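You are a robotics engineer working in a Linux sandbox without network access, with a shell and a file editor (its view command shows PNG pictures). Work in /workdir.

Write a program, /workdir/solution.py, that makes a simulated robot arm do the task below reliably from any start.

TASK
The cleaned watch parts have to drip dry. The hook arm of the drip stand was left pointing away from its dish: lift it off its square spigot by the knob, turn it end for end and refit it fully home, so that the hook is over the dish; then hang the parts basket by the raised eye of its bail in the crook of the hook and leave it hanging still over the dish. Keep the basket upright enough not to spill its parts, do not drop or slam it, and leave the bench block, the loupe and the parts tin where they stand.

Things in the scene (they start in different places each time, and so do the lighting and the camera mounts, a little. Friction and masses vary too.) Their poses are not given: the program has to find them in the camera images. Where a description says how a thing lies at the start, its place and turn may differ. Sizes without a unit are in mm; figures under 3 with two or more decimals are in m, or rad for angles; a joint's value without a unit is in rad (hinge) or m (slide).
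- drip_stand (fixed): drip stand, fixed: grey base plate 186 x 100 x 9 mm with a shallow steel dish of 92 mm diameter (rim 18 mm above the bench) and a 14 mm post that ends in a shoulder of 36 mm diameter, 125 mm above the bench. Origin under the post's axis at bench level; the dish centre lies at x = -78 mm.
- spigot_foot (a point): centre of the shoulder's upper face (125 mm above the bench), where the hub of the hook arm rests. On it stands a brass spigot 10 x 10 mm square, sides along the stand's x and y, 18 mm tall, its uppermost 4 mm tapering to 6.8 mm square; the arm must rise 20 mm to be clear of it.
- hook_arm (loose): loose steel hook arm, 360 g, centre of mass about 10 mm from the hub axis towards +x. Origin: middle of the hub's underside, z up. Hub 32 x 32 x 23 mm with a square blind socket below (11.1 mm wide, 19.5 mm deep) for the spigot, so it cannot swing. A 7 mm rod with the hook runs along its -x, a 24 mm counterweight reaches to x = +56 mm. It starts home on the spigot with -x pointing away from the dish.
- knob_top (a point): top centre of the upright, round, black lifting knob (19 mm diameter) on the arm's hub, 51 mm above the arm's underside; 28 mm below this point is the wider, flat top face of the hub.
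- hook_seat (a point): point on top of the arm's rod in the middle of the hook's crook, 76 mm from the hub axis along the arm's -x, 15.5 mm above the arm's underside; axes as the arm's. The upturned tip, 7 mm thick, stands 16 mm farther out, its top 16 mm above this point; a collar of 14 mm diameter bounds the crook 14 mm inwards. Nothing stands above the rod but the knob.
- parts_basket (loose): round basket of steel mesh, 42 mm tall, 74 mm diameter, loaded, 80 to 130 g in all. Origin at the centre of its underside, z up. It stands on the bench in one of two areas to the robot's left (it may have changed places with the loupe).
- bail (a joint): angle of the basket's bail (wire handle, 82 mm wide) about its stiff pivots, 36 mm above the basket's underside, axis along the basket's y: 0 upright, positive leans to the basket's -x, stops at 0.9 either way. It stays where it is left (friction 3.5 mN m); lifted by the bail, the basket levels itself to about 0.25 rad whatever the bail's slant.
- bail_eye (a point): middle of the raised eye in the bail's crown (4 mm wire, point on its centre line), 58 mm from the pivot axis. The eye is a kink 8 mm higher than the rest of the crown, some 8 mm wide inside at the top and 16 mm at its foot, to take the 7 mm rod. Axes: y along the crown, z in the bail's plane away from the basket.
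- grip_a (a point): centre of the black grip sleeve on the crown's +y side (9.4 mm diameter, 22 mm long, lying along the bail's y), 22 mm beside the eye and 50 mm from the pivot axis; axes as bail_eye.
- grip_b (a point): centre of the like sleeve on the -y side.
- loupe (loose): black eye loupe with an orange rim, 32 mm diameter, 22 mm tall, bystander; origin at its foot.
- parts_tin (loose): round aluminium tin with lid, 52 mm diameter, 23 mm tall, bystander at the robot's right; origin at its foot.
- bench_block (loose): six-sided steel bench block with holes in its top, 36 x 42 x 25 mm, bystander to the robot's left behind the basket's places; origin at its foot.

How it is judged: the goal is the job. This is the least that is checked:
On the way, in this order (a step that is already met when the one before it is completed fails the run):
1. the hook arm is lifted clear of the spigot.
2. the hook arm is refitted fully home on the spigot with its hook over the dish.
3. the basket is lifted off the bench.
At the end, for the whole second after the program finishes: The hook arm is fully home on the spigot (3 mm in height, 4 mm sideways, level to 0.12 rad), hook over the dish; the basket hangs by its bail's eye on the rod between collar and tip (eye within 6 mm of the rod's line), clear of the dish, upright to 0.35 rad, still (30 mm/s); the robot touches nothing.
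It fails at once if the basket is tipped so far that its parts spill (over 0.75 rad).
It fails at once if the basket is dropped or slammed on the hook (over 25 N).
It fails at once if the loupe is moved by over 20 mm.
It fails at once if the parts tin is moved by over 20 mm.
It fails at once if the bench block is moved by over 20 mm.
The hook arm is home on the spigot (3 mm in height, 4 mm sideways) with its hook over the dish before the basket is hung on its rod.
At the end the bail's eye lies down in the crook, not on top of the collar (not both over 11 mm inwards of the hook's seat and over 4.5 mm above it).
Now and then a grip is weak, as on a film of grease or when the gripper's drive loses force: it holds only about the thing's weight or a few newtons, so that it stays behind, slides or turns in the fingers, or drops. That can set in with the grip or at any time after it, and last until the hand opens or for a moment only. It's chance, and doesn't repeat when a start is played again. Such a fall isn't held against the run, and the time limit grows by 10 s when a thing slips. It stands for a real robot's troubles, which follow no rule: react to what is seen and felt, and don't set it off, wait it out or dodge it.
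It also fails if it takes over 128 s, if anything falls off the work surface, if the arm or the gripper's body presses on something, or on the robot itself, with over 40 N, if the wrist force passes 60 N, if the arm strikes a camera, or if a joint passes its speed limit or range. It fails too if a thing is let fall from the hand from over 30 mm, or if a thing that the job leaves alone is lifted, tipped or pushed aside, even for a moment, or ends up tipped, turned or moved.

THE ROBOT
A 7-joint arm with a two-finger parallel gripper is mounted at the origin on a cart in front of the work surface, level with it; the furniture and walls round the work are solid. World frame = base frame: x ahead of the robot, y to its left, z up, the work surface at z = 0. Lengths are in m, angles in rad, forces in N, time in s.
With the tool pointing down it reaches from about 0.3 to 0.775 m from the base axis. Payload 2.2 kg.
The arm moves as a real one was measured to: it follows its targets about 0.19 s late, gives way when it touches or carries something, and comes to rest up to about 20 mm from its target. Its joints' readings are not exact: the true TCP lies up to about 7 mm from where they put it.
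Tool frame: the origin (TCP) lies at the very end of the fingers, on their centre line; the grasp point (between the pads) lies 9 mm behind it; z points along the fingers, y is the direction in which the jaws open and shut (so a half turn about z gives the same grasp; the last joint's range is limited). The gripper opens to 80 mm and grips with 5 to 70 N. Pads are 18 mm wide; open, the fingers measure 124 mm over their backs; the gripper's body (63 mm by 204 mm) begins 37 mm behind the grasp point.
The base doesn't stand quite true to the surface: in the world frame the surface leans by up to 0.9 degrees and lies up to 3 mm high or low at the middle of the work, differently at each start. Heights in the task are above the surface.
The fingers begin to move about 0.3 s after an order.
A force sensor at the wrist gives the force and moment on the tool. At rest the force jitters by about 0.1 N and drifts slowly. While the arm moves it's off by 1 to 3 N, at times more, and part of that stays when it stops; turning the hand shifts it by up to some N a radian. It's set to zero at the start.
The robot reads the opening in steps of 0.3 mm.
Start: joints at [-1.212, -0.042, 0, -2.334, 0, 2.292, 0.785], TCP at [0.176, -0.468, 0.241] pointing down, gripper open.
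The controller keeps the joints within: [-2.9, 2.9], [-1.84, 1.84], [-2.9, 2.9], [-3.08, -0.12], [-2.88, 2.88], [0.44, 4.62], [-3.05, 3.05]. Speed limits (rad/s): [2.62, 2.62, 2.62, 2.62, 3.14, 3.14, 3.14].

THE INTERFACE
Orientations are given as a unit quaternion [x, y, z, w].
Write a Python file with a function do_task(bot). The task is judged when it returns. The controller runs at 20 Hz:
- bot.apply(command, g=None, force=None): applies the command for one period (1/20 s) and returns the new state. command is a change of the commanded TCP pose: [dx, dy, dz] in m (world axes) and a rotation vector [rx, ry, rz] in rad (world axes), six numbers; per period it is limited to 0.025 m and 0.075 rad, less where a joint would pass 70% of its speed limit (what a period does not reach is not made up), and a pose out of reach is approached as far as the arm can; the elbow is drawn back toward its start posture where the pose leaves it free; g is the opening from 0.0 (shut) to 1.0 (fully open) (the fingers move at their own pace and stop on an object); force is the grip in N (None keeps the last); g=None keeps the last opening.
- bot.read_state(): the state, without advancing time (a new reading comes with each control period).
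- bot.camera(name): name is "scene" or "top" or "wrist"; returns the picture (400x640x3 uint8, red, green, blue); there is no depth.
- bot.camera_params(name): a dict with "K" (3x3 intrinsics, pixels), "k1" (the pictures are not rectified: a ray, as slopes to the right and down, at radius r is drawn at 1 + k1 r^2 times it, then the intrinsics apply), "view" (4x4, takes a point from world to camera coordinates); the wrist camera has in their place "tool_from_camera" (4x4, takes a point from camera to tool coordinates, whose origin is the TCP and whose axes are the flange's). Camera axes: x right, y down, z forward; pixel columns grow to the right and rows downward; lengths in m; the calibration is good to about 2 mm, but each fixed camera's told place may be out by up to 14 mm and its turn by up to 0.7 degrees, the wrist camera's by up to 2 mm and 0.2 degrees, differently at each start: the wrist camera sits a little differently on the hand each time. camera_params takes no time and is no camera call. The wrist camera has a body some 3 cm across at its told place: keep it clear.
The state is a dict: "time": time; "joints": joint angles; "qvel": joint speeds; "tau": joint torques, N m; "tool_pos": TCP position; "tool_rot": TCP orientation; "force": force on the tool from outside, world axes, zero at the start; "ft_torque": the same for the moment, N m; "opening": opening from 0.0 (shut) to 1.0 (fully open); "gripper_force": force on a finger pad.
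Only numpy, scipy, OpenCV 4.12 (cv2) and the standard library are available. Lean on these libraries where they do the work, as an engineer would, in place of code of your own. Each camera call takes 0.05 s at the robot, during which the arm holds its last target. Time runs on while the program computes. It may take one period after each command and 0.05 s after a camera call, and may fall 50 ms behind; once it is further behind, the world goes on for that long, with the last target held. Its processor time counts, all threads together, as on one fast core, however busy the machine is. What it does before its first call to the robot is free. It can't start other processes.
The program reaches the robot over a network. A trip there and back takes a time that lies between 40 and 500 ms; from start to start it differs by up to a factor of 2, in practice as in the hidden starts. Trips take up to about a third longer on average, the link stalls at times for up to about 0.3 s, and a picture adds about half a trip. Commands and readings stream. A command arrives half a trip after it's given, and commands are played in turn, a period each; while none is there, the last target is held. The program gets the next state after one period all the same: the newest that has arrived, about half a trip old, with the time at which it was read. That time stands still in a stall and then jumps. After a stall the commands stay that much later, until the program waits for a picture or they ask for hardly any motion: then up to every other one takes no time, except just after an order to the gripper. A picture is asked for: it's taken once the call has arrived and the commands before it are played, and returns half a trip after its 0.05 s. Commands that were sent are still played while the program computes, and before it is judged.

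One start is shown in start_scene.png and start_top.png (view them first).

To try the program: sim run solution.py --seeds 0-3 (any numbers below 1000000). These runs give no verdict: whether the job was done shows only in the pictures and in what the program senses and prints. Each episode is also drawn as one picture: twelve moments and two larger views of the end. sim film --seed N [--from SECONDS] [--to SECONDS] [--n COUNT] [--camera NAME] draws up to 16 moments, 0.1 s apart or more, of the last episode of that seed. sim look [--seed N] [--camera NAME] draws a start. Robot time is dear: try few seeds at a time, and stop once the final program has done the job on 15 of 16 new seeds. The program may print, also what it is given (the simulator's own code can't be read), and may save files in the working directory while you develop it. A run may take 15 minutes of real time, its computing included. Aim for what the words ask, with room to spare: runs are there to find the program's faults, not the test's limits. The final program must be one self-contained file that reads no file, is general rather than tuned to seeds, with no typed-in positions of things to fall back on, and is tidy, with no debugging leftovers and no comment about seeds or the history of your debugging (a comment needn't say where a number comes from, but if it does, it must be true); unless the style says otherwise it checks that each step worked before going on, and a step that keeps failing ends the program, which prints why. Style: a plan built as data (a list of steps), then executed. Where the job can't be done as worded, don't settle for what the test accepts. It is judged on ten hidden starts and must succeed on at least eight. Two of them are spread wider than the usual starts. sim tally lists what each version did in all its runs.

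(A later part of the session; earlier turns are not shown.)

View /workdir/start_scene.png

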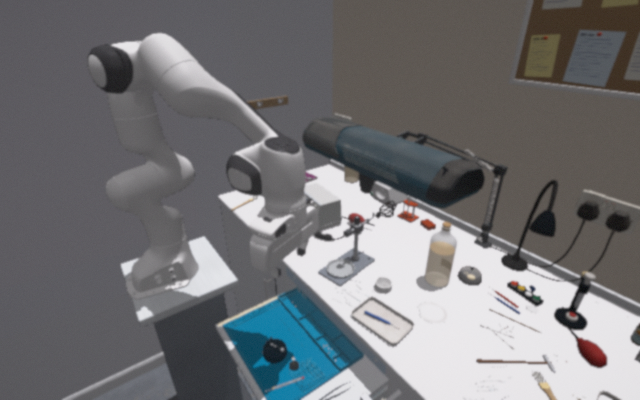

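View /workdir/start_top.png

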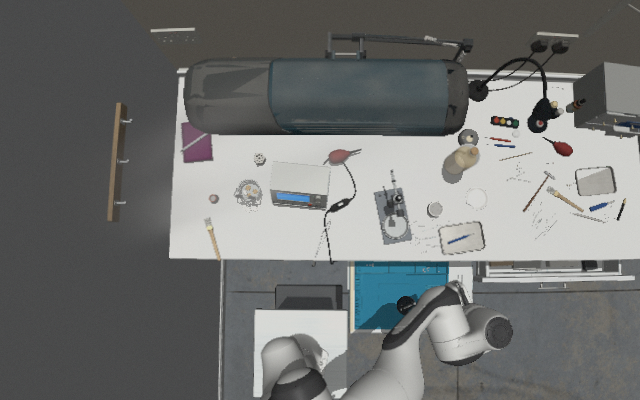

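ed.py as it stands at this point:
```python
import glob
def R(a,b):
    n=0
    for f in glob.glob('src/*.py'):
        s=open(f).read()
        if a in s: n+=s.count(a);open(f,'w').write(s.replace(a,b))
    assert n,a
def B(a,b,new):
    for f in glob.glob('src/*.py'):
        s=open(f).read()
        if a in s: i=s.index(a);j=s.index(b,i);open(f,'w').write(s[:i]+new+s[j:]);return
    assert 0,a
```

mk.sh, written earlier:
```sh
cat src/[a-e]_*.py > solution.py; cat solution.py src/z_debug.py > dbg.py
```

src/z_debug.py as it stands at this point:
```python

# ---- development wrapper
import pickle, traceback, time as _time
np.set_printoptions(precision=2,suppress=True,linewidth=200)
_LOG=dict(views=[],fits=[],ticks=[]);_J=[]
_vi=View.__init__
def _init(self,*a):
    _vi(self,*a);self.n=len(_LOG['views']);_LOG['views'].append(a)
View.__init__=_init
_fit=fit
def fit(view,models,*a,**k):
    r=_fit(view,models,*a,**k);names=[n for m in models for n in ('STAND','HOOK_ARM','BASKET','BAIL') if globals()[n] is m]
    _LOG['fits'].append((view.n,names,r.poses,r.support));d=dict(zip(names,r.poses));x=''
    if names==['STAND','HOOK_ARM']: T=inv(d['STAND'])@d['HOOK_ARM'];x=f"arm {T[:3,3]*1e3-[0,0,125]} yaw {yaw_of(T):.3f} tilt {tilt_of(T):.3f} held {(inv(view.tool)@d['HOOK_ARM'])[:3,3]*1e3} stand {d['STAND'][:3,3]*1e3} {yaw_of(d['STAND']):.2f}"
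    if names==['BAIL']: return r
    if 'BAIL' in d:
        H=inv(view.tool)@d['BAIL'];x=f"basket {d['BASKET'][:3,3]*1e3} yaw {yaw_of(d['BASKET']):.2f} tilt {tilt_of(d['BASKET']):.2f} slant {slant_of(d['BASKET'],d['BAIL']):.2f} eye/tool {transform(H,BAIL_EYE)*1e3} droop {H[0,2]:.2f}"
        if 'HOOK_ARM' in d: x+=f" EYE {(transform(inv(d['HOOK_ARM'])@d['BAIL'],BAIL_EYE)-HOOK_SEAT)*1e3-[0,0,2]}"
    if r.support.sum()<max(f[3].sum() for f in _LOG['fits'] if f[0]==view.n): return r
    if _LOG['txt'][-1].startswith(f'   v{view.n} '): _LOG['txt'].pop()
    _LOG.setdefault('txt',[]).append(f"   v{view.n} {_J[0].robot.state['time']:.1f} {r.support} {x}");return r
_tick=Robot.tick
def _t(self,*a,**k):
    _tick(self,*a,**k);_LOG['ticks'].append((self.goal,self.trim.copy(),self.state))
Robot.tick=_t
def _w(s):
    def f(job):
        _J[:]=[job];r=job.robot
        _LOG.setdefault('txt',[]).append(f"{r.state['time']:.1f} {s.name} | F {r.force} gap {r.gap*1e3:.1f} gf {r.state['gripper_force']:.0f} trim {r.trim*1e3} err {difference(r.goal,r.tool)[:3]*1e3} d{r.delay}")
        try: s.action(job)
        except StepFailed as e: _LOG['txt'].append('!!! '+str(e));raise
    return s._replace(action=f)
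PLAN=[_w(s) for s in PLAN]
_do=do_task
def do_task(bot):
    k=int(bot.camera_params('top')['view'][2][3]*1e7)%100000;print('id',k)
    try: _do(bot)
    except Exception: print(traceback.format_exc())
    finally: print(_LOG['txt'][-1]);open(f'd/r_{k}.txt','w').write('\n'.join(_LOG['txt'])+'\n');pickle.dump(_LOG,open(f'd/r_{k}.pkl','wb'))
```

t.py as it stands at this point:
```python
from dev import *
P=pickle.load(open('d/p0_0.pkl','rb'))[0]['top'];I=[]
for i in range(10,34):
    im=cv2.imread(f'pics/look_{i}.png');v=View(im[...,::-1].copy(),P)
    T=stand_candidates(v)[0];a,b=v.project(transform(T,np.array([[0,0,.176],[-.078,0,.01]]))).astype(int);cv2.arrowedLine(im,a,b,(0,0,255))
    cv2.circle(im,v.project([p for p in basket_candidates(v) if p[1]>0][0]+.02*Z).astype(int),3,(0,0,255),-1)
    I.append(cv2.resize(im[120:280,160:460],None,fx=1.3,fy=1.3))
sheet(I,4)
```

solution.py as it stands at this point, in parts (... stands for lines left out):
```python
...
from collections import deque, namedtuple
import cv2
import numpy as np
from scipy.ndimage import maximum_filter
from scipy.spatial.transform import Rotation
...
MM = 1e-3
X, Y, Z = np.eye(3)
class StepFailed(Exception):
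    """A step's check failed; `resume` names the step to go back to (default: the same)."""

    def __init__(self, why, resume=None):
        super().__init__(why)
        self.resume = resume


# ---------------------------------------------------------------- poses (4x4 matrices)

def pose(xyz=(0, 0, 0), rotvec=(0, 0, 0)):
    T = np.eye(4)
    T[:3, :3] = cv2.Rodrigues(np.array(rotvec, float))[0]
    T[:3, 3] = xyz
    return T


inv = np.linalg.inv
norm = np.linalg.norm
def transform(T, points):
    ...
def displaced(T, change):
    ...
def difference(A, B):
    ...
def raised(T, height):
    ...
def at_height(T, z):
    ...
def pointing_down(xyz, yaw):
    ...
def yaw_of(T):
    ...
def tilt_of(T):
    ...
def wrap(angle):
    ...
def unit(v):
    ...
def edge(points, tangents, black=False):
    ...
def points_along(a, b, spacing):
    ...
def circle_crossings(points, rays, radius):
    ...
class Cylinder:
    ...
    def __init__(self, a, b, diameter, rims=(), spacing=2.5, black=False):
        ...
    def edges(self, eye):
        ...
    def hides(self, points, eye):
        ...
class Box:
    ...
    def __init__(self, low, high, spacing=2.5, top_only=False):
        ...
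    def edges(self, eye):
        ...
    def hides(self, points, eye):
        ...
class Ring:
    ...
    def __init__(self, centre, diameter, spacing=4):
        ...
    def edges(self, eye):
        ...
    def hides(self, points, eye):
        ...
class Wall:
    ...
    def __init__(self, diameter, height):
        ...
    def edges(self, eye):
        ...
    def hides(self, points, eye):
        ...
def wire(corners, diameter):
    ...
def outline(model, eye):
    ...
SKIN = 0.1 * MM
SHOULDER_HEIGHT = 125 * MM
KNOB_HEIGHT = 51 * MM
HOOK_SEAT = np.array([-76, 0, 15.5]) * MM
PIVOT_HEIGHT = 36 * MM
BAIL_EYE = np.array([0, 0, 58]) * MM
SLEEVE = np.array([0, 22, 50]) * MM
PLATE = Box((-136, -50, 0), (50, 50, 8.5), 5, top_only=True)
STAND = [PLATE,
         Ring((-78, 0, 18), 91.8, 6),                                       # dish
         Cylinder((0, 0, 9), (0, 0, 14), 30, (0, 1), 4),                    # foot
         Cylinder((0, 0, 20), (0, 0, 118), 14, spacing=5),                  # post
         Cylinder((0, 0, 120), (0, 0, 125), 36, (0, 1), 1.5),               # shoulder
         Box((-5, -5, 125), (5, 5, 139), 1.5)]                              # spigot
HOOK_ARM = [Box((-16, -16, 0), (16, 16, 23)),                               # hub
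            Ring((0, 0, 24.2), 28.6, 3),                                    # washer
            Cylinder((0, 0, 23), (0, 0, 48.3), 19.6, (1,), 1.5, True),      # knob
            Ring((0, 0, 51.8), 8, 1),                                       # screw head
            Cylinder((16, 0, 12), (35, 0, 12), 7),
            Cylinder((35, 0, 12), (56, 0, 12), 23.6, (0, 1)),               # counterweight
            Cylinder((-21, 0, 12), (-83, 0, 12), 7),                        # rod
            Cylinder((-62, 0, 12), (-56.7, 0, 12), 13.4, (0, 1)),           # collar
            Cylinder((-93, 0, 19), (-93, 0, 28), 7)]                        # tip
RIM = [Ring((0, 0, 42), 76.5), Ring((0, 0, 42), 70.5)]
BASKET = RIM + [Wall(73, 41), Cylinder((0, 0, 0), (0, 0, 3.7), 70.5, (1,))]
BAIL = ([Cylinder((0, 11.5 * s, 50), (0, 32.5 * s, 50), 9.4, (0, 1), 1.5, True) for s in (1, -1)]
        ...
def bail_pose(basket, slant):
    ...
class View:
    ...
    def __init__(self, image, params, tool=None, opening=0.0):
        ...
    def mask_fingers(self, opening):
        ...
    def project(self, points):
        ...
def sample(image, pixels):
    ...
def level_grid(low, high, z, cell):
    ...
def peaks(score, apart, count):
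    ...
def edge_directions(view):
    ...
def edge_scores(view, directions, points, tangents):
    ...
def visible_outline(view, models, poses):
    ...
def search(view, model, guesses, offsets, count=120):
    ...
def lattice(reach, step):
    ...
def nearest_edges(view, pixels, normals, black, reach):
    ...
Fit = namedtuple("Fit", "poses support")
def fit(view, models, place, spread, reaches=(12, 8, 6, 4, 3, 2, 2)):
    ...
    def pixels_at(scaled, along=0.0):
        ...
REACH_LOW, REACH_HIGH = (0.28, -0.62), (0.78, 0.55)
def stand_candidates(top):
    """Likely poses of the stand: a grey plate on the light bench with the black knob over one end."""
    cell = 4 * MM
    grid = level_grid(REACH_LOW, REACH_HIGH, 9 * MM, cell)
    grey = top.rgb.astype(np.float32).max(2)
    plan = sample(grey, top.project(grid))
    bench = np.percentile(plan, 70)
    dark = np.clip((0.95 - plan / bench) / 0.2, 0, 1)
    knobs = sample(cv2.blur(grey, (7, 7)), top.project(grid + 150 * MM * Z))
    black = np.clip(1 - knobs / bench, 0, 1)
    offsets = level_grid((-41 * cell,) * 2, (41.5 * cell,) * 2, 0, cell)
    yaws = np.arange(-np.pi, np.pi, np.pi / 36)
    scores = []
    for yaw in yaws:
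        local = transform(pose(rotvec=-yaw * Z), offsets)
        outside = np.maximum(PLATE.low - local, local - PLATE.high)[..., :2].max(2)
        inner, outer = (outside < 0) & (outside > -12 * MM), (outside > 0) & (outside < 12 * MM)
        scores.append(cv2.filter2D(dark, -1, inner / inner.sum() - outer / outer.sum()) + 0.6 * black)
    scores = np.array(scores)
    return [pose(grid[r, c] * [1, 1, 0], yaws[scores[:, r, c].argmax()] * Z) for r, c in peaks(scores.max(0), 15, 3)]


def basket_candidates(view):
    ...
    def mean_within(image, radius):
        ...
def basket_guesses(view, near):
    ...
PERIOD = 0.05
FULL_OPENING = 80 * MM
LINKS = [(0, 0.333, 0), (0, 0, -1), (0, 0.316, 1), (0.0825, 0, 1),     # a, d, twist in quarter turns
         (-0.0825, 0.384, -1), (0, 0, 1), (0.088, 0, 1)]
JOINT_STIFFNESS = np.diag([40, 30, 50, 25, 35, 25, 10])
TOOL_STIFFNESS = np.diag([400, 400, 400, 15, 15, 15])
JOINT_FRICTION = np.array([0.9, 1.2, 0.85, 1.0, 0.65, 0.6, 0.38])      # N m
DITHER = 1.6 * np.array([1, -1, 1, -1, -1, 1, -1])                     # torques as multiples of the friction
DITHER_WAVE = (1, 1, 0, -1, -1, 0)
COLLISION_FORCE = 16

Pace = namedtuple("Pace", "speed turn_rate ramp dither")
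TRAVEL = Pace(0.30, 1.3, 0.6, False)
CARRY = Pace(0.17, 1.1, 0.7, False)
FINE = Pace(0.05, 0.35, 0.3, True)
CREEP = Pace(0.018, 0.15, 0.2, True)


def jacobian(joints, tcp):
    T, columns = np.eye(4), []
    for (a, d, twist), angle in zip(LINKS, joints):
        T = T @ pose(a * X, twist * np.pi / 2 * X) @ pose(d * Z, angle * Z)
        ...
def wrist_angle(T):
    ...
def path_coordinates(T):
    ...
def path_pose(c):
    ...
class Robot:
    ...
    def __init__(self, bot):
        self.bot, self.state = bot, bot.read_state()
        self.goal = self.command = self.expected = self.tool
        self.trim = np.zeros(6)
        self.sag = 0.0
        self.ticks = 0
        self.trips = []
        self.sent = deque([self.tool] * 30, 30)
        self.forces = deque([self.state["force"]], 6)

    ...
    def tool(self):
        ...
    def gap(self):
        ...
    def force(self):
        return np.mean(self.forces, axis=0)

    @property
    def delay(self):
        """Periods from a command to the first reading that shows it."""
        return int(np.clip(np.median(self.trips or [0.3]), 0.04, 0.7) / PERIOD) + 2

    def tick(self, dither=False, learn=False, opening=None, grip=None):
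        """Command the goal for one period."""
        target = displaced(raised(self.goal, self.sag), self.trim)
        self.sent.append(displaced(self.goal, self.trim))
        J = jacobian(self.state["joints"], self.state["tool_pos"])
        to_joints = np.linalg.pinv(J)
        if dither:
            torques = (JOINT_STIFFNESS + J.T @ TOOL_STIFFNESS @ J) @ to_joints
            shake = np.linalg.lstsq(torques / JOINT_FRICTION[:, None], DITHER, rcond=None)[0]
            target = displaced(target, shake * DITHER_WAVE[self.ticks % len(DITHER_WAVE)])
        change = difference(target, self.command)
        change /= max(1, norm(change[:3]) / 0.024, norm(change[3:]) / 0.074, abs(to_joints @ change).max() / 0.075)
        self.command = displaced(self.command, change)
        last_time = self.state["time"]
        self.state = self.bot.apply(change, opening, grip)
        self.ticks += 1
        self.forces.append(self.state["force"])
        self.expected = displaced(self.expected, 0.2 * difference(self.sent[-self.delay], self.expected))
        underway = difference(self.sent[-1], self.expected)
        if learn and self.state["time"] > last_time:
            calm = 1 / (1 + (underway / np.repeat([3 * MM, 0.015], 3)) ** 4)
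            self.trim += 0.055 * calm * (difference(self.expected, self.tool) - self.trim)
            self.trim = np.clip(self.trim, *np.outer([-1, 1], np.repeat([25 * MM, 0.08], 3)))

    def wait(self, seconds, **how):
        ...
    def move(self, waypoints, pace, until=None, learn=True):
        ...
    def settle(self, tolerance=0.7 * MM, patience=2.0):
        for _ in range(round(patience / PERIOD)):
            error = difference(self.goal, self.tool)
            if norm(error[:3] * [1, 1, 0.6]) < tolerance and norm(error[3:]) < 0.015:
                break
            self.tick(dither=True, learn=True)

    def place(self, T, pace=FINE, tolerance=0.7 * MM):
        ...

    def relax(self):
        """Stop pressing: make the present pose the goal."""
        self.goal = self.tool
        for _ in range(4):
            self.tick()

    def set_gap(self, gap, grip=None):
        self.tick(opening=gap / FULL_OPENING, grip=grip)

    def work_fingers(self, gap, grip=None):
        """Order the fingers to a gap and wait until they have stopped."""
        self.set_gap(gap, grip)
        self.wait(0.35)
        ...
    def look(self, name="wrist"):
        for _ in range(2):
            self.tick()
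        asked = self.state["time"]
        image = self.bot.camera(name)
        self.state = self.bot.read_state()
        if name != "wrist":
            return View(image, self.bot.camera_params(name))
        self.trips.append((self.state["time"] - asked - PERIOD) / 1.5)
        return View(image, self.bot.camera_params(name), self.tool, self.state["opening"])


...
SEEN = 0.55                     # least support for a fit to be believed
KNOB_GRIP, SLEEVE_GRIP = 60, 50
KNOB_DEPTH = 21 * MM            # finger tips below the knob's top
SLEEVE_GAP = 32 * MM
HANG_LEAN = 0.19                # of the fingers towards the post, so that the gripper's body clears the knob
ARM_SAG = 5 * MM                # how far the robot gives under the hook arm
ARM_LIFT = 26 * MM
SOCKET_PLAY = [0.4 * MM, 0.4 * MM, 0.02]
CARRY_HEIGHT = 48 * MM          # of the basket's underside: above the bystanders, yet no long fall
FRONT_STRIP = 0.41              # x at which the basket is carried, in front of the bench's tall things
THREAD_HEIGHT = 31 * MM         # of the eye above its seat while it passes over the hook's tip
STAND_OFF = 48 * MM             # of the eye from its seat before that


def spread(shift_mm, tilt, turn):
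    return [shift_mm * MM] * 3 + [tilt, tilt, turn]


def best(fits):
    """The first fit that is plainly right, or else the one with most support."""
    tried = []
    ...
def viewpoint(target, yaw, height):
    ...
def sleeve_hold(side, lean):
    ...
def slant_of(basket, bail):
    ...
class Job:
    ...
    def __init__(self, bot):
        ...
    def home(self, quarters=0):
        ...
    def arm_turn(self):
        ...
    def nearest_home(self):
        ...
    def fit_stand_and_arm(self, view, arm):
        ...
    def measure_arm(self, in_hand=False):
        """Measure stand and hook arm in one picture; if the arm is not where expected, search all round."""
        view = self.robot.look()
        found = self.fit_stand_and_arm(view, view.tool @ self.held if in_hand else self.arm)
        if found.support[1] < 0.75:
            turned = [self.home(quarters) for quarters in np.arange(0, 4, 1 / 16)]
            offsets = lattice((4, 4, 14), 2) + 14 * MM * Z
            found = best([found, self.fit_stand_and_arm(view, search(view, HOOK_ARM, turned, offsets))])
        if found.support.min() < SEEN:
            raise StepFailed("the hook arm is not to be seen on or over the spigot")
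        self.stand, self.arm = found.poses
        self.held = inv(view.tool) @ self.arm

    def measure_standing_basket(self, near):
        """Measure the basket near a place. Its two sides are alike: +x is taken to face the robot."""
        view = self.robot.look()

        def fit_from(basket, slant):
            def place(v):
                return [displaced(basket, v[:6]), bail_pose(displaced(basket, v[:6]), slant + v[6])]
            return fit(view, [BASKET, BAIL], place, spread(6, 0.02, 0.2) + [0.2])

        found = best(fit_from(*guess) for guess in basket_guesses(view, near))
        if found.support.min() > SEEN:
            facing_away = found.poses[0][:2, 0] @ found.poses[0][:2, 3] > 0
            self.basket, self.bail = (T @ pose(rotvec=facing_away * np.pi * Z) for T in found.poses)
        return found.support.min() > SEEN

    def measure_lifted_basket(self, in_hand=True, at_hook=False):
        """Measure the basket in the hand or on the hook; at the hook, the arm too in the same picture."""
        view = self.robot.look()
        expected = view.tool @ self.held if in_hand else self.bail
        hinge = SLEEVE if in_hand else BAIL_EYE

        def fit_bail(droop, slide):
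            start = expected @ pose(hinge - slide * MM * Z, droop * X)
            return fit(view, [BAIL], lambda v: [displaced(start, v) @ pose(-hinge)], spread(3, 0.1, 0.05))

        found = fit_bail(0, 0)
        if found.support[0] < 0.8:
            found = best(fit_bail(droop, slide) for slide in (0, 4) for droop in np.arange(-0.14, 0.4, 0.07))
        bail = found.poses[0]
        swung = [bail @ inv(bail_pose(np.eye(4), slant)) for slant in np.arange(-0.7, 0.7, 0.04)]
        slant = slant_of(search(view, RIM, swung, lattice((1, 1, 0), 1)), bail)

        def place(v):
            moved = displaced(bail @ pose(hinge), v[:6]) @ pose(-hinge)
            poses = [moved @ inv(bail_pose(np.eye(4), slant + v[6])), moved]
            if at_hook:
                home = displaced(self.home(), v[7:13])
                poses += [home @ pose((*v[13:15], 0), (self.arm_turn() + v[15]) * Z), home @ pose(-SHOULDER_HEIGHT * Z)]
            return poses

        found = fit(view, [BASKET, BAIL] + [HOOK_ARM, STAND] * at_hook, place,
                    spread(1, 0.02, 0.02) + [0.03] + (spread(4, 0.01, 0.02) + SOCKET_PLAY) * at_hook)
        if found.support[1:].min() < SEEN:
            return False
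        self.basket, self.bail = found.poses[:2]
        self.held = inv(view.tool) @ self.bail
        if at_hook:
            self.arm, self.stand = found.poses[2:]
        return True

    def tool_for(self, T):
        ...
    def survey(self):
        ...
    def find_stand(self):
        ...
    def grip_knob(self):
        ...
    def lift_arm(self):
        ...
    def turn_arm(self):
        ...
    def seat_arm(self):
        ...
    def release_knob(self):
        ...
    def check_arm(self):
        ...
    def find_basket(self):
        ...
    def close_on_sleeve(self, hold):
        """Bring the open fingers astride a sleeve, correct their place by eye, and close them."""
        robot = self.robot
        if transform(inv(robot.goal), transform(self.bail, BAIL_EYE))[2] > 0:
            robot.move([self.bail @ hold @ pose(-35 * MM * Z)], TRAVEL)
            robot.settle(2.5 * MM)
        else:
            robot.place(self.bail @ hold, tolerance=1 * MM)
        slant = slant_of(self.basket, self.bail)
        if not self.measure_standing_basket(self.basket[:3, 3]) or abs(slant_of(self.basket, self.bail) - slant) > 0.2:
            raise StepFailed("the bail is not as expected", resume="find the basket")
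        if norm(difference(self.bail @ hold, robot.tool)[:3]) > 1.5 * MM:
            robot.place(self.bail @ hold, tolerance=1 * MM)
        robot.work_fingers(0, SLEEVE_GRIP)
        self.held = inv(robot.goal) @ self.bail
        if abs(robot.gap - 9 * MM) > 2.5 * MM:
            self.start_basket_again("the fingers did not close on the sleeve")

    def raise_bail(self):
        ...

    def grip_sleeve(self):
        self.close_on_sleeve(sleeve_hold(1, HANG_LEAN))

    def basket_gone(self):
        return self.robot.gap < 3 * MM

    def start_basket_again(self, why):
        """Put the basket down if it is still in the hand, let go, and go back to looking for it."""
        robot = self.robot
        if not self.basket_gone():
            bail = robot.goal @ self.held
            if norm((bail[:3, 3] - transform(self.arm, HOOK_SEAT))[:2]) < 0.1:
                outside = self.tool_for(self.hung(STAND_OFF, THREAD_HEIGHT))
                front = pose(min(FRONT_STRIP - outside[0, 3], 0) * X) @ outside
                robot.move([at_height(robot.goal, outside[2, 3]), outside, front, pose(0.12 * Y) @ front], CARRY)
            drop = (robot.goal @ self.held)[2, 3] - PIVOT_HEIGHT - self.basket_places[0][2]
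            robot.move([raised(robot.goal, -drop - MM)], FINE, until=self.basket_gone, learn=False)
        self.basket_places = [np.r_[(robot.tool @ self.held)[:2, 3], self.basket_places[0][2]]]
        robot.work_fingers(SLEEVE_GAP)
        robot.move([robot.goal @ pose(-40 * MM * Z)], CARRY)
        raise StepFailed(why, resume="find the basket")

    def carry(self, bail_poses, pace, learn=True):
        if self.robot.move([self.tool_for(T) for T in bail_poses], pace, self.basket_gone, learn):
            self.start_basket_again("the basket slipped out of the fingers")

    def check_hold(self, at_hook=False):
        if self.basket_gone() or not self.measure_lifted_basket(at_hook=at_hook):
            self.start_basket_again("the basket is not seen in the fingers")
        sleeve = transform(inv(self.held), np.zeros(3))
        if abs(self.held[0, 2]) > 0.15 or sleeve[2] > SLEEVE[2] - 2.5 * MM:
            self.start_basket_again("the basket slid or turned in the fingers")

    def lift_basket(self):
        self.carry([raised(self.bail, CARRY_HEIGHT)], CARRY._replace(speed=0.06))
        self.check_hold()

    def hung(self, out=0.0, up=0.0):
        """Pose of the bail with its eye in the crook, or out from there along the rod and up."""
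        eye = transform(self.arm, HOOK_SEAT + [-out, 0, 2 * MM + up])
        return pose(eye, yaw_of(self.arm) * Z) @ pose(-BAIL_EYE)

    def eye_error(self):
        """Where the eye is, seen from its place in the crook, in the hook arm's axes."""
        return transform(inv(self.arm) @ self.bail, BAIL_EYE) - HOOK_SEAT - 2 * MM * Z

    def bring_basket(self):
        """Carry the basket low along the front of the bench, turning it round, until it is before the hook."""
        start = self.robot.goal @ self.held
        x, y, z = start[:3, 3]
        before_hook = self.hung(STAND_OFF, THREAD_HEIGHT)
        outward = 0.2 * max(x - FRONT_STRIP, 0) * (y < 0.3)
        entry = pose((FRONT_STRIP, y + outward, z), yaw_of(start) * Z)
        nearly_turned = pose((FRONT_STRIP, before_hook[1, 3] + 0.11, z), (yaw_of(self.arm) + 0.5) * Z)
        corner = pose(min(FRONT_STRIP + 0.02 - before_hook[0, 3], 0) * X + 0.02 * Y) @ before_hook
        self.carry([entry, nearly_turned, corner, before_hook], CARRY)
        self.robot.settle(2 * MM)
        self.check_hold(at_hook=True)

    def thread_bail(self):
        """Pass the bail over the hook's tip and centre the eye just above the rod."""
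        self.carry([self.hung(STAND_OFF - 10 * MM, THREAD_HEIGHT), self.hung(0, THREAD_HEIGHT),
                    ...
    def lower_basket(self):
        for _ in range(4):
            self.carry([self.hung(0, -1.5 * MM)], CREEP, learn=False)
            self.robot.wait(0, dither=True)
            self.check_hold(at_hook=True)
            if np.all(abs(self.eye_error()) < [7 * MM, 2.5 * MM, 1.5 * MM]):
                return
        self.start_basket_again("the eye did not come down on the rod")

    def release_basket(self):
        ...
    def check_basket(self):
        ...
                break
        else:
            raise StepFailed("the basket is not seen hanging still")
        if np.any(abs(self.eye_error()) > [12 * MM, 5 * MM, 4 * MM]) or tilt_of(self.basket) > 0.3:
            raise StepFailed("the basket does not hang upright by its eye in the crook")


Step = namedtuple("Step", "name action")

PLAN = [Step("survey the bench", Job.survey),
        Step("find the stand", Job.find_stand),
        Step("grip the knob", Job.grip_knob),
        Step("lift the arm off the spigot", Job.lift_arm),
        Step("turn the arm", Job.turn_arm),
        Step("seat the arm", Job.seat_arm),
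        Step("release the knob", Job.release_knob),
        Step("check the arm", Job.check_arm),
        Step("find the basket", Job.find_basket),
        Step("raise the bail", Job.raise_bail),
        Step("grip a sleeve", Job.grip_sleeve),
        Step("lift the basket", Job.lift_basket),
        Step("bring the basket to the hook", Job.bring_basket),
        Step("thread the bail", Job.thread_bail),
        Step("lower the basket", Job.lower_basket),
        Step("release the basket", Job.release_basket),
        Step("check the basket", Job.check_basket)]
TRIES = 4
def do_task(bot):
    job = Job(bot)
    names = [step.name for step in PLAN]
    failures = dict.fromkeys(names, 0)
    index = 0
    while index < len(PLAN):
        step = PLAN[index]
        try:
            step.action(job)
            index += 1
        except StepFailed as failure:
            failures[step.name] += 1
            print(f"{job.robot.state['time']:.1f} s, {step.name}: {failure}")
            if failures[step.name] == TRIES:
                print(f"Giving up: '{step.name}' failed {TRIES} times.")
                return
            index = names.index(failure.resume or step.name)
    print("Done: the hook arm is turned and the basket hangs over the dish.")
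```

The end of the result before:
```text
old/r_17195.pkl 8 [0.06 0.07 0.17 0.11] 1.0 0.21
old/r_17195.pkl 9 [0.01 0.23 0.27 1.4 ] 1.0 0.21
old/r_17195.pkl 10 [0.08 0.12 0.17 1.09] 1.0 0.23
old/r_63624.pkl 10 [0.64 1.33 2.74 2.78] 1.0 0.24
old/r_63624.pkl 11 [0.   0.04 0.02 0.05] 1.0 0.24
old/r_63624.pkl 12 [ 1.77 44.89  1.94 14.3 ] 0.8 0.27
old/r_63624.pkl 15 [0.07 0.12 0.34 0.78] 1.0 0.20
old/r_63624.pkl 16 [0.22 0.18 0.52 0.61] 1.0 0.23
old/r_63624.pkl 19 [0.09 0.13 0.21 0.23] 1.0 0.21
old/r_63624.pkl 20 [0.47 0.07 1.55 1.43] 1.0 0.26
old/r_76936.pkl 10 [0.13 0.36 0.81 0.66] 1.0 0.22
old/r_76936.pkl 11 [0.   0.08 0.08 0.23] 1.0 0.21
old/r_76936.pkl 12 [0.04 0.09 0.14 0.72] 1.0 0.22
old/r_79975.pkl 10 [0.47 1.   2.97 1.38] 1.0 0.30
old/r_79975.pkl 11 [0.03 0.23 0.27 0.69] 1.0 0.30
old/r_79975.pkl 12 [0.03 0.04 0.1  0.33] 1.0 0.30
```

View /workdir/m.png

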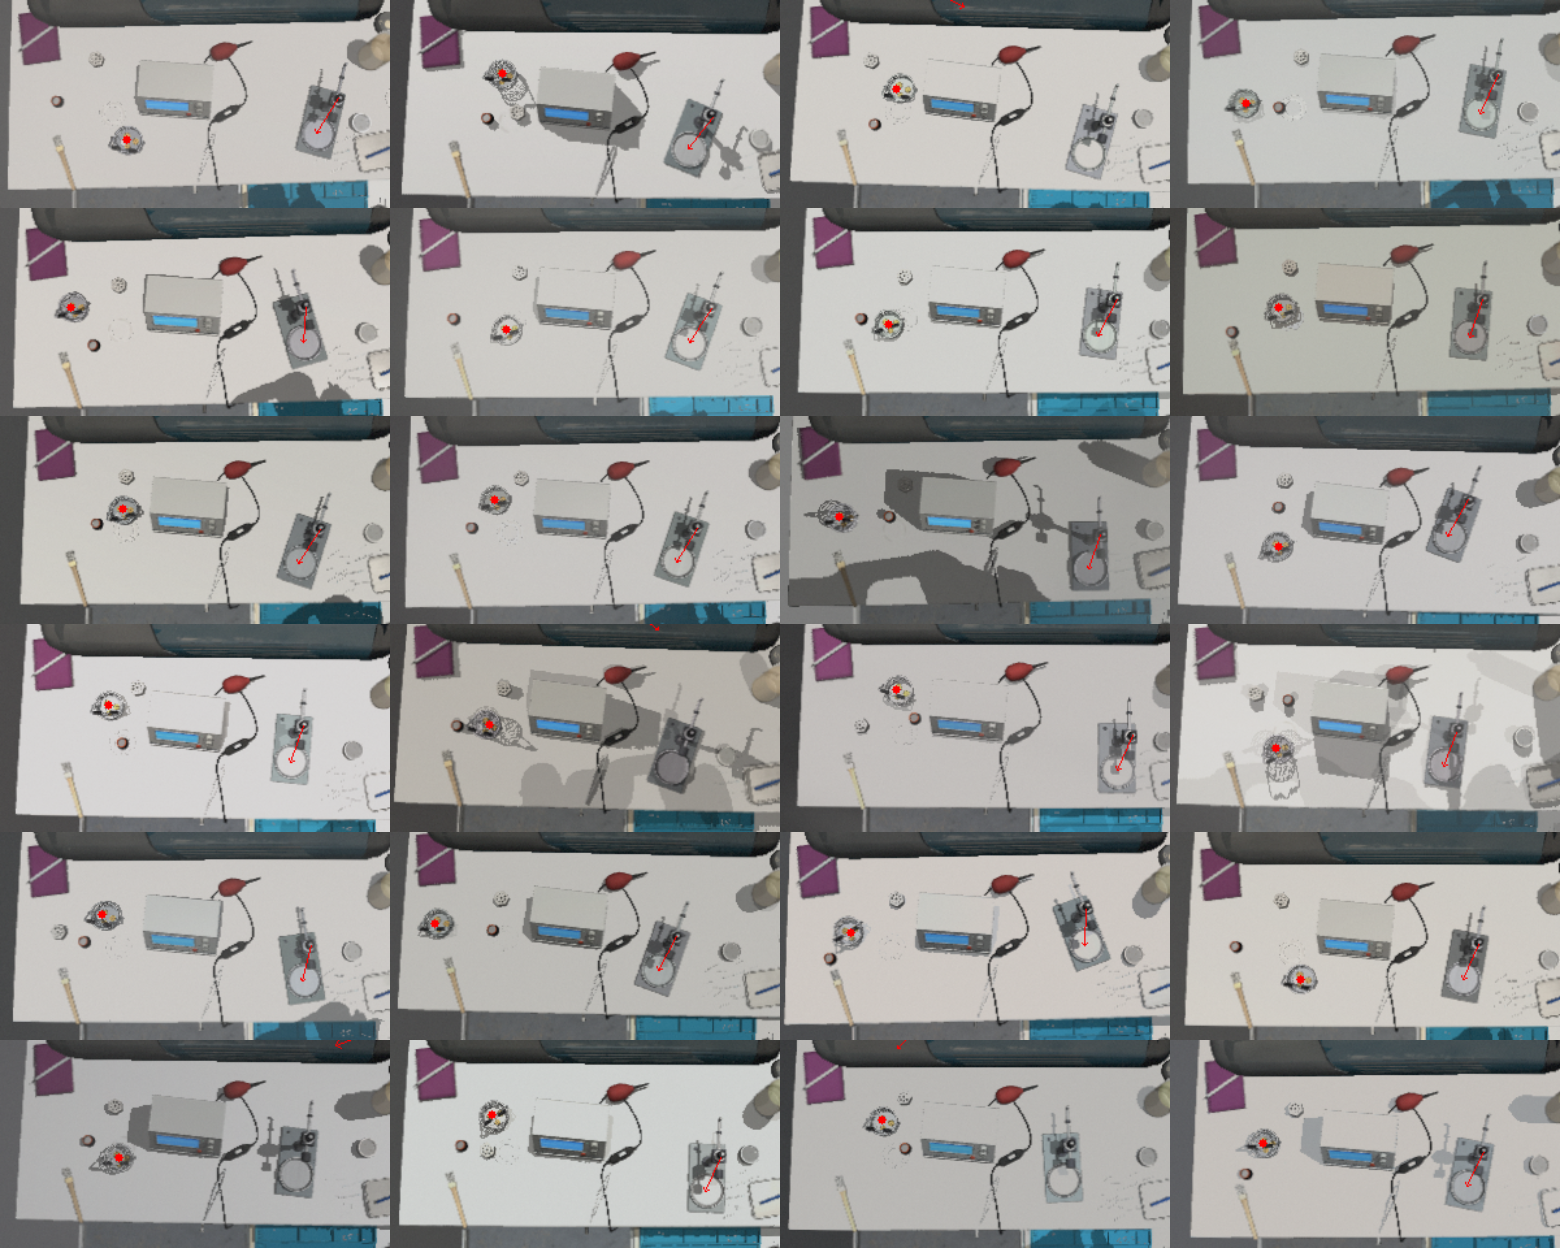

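```bash
cd /workdir; python3 - <<'E'
from ed import *
R("    dark = np.clip((0.95 - plan / bench) / 0.2, 0, 1)\n","    dark = -np.log(plan + 25)\n")
B("        outside = np.maximum(PLATE","    scores = np.array",'''        beyond = np.dstack([(PLATE.low - local)[..., :2], (local - PLATE.high)[..., :2]])
        band = -np.sign(beyond.max(2)) * (abs(beyond.max(2)) < 9 * MM)
        kernels = [band * (beyond.argmax(2) == side) for side in range(4)]
        sides = np.array([cv2.filter2D(dark, -1, (k > 0) / (k > 0).sum() - (k < 0) / (k < 0).sum()) for k in kernels])
        scores.append(sides.clip(0).prod(0) ** 0.25 * (0.3 + black))
''')
R("peaks(scores.max(0), 15, 3)]","peaks(scores.max(0), 15, 2)]")
R("    return [pose(grid[r, c] * [1, 1, 0], yaws[scores[:, r, c].argmax()] * Z) for r, c in peaks(scores.max(0), 15, 2)]",
"""    return [pose(grid[r, c] * [1, 1, 0], yaws[scores[:, r, c].argmax()] * Z)
            for r, c in peaks(scores.max(0), 15, 3) if scores[:, r, c].max() > 0.5 * scores.max()]""")
# dither fade
R("def tick(self, dither=False,","def tick(self, dither=0.0,")
R("shake * DITHER_WAVE","dither * shake * DITHER_WAVE")
R("        self.ticks += 1\n","        self.ticks += 1\n        self.dither = dither\n")
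R("        self.ticks = 0\n","        self.ticks = 0\n        self.dither = 0.0\n")
R("""        for _ in range(2):
            self.tick()
        asked""","""        self.calm()
        asked""")
R("    def set_gap(self, gap, grip=None):\n",'''    def calm(self):
        """Fade the dither out, so that the joints stop in the middle of its swing."""
        for dither in (0.85, 0.75, 0.7, 0.6, 0.5) if self.dither else ():
            self.tick(dither)
        self.tick()

    def set_gap(self, gap, grip=None):
        self.calm()
''')
R("False)\nCARRY","0)\nCARRY");R("0.7, False)","0.7, 0)");R("0.05, 0.35, 0.3, True)","0.05, 0.42, 0.3, 1)");R("0.2, True)","0.2, 1)");R("dither=True","dither=1")
# standing basket with a known pose
R("def measure_standing_basket(self, near):","def measure_standing_basket(self, near, expected=()):")
R("""        found = best(fit_from(*guess) for guess in basket_guesses(view, near))
""","""        found = best(fit_from(*guess) for guess in [*expected, *basket_guesses(view, near)])
""")
R("""        if not self.measure_standing_basket(self.basket[:3, 3]) or abs(slant_of(self.basket, self.bail) - slant) > 0.2:""",
"""        seen = self.measure_standing_basket(self.basket[:3, 3], [(self.basket, slant)])
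        if not seen or abs(slant_of(self.basket, self.bail) - slant) > 0.18:""")
# hook search
R("""        def place(v):
            moved = displaced(bail @""","""        home = search(view, HOOK_ARM, [self.home()], lattice((10, 12, 2), 1)) if at_hook else None

        def place(v):
            moved = displaced(bail @""")
R("""                home = displaced(self.home(), v[7:13])
                poses += [home @ pose((*v[13:15], 0), (self.arm_turn() + v[15]) * Z), home @ pose(-SHOULDER_HEIGHT * Z)]""",
"""                arm = displaced(home, v[7:13])
                poses += [arm, arm @ pose((*v[13:15], -SHOULDER_HEIGHT), (v[15] - self.arm_turn()) * Z)]""")
R("home = search(view, HOOK_ARM, [self.home()], lattice((10, 12, 2), 1))","rough_arm = search(view, HOOK_ARM, [self.home() @ pose(rotvec=self.arm_turn() * Z)], lattice((10, 12, 0), 1))")
R("displaced(home, v[7:13])","displaced(rough_arm, v[7:13])")
R("""        found = self.fit_stand_and_arm(view, view.tool""","""        self.stand = search(view, STAND, [self.stand], lattice((7, 7, 0), 1))
        found = self.fit_stand_and_arm(view, view.tool""")
R("        self.stand = search(view, STAND,","        on_stand = inv(self.stand) @ self.arm\n        self.stand = search(view, STAND,")
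R("if in_hand else self.arm)","if in_hand else self.stand @ on_stand)")
B("    def start_basket_again","    def eye_error",'''    def start_basket_again(self, why):
        """Put the basket down if it is still in the hand, let go, and go back to looking for it."""
        robot = self.robot
        bench = self.basket_places[0][2]
        self.follow(robot.tool @ self.held)
        threaded = norm(self.eye_error()[:2]) < 25 * MM
        if self.basket_gone() and threaded:
            self.follow(self.hung())
            raise StepFailed(why, resume="release the basket")
        if not self.basket_gone():
            if norm(self.eye_error()[:2]) < 0.1:
                outside = self.tool_for(self.hung(STAND_OFF, THREAD_HEIGHT))
                front = pose(min(FRONT_STRIP - outside[0, 3], 0) * X) @ outside
                robot.move([at_height(robot.goal, outside[2, 3])], FINE)
                robot.move([outside, front, pose(0.12 * Y) @ front], CARRY)
            drop = (robot.goal @ self.held)[2, 3] - PIVOT_HEIGHT - bench
            robot.move([raised(robot.goal, -drop - MM)], FINE, until=self.basket_gone, learn=False)
        self.basket_places = [np.r_[(robot.tool @ self.held)[:2, 3], bench]]
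        robot.work_fingers(SLEEVE_GAP)
        robot.move([robot.goal @ pose(-40 * MM * Z)], CARRY)
        raise StepFailed(why, resume="find the basket")

    def follow(self, bail):
        """Note that the bail is now at this pose, and the basket with it."""
        self.basket, self.bail = bail @ inv(self.bail) @ self.basket, bail

    def carry(self, bail_poses, pace, learn=True):
        if self.robot.move([self.tool_for(T) for T in bail_poses], pace, self.basket_gone, learn):
            self.start_basket_again("the basket slipped out of the fingers")

    def see_basket_in_hand(self, at_hook=False):
        seen = any(not self.basket_gone() and self.measure_lifted_basket(at_hook=at_hook) for _ in range(2))
        if self.basket_gone() or not seen:
            self.start_basket_again("the basket is not seen in the fingers")

    def droop(self):
        """Angle by which the basket has turned in the fingers under its own weight."""
        return np.arcsin(self.held[0, 2])

    def lift_basket(self):
        self.carry([raised(self.bail, CARRY_HEIGHT)], CARRY._replace(speed=0.06))
        self.see_basket_in_hand()
        if abs(self.droop()) > 0.12 or transform(self.held, SLEEVE)[2] > -4 * MM:
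            self.start_basket_again("the basket slid or turned in the fingers")

    def hung(self, out=0.0, up=0.0, droop=0.0):
        """Pose of the bail with its eye in the crook, or out from there along the rod and up."""
        eye = transform(self.arm, HOOK_SEAT + [-out, 0, 2 * MM + up])
        return pose(eye, yaw_of(self.arm) * Z) @ pose(rotvec=droop * X) @ pose(-BAIL_EYE)

''')
B("        self.robot.settle(2 * MM)\n        self.check_hold","Step = namedtuple",'''        self.robot.settle(2.5 * MM, patience=1.0)
        self.see_basket_in_hand(at_hook=True)

    def thread_bail(self):
        """Pass the bail over the hook's tip."""
        self.carry([self.hung(out, up, self.droop()) for out, up in
                    ((STAND_OFF - 10 * MM, THREAD_HEIGHT), (0, THREAD_HEIGHT), (0, HOVER_HEIGHT))], FINE)

    def lower_basket(self):
        """Centre the eye over the rod by eye and lower it, until it is seen lying on the rod."""
        for attempt in range(8):
            self.robot.settle(1 * MM, patience=0.7)
            self.see_basket_in_hand(at_hook=True)
            along, across, up = abs(self.eye_error())
            droop = self.droop()
            if along < 7 * MM and across < 2.5 * MM and up < 1.5 * MM and tilt_of(self.bail) < 0.12:
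                return
            if along < 5 * MM and across < min(1.8 + 0.3 * attempt, 3) * MM:
                self.carry([self.hung(0, 2 * MM, droop), self.hung(0, -1.5 * MM)], CREEP, learn=False)
            else:
                self.carry([self.hung(0, HOVER_HEIGHT, droop)], FINE)
        self.start_basket_again("the eye could not be laid on the rod")

    def release_basket(self):
        self.robot.work_fingers(SLEEVE_GAP)
        self.robot.move([self.hung() @ sleeve_hold(1, HANG_LEAN) @ pose(-45 * MM * Z)], FINE)

    def check_basket(self):
        """The basket must hang in the crook, upright, and in the same place in picture after picture."""
        places, misses = [], 0
        while len(places) < 3 or norm(np.ptp(places[-3:], axis=0)) > 1.2 * MM:
            if self.measure_lifted_basket(in_hand=False, at_hook=True):
                places.append((inv(self.arm) @ self.bail)[:2, 3])
            else:
                misses += 1
            if misses == 4 and not places:
                self.basket_places = [transform(self.stand, HOOK_SEAT * [1, 1, 0] + 10 * MM * Z)]
                raise StepFailed("the basket is not on the hook", resume="find the basket")
            if self.robot.state["time"] > TIME_LIMIT - 4:
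                raise JobFailed("time ran out before the basket was seen hanging still")
        along, across, up = abs(self.eye_error())
        if along > 12 * MM or across > 4.5 * MM or up > 3.5 * MM:
            self.lift_off_rod()
            raise StepFailed("the basket hung beside its eye or outside the crook", resume="lower the basket")
        if tilt_of(self.basket) > 0.33:
            raise StepFailed("the basket hangs tilted")

    def lift_off_rod(self):
        robot = self.robot
        hold = sleeve_hold(1, HANG_LEAN)
        robot.place(self.bail @ hold @ pose(-25 * MM * Z), tolerance=2 * MM)
        robot.place(self.bail @ hold, tolerance=1 * MM)
        robot.work_fingers(0, SLEEVE_GRIP)
        self.held = inv(hold)
        self.carry([raised(self.bail, 8 * MM)], FINE)


''')
R("STAND_OFF = 48 * MM             # of the eye from its seat before that\n","STAND_OFF = 48 * MM             # of the eye from its seat before that\nHOVER_HEIGHT = 14 * MM          # of the eye above its seat while it is centred\nTIME_LIMIT = 128\n")
R("\n\n# ---------------------------------------------------------------- poses",'''

class JobFailed(Exception):
    """Something that trying again cannot mend."""


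# ---------------------------------------------------------------- poses''')
R("        except StepFailed as failure:\n            failures","        except JobFailed as failure:\n            print(f\"Giving up at '{step.name}': {failure}.\")\n            return\n        except StepFailed as failure:\n            failures")
B("        def fit_bail(droop","        bail = found.poses[0]",'''        def fit_bail(rough):
            return fit(view, [BAIL], lambda v: [displaced(rough @ pose(hinge), v) @ pose(-hinge)], spread(3, 0.1, 0.05))

        found = fit_bail(expected)
        if found.support[0] < 0.8:
            offsets = lattice((3, 3, 8) if in_hand else (14, 14, 10), 1.5 if in_hand else 2)
            turned = [expected @ pose(hinge, droop * X) @ pose(-hinge) for droop in np.arange(-0.24, 0.41, 0.08)]
            found = best([found] + [fit_bail(search(view, BAIL, [T], offsets)) for T in turned])
''')
R("""_do=do_task
""","""_do=do_task
FAULT=None
""")
R("""    try: _do(bot)""","""    if FAULT: bot=_Faulty(bot,FAULT if isinstance(FAULT,tuple) else FAULT[k])
    try: _do(bot)""")
R("_do=do_task\n","""class _Faulty:
    "(step, seconds into it, duration, extra gap mm): loosens the fingers to rehearse recovery"
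    def __init__(s,b,f): s.b=b;s.f=f;s.n=0;s.done=False;s.F=50
    def __getattr__(s,a): return getattr(s.b,a)
    def apply(s,c,g=None,force=None):
        name,t0,dur,mm=s.f
        if force: s.F=force
        if s.n or any(name in x for x in _LOG['txt'][-3:]): s.n+=1
        if not s.done and s.n>=t0*20+1:
            if g is not None: s.done=True
            elif s.n==int(t0*20)+1: g=s.b.read_state()['opening']+mm/80;force=5;print('FAULT',s.b.read_state()['time'])
            elif s.n>(t0+dur)*20: g=0.;s.done=True
        return s.b.apply(c,g,force)
_do=do_task
""")
E
sh mk.sh; for s in $(seq 34 57); do sim look --seed $s --camera top; done | tail -1; sed -i 's/range(10,34)/range(10,58)/; s/fx=1.3,fy=1.3/fx=1,fy=1/; s/sheet(I,4)/sheet(I,6)/' t.py; time python3 t.py
```

View /workdir/m.png

```text
picture: /workdir/pics/look_57.png

real	0m42.500s
user	0m41.803s
sys	0m0.322s
```

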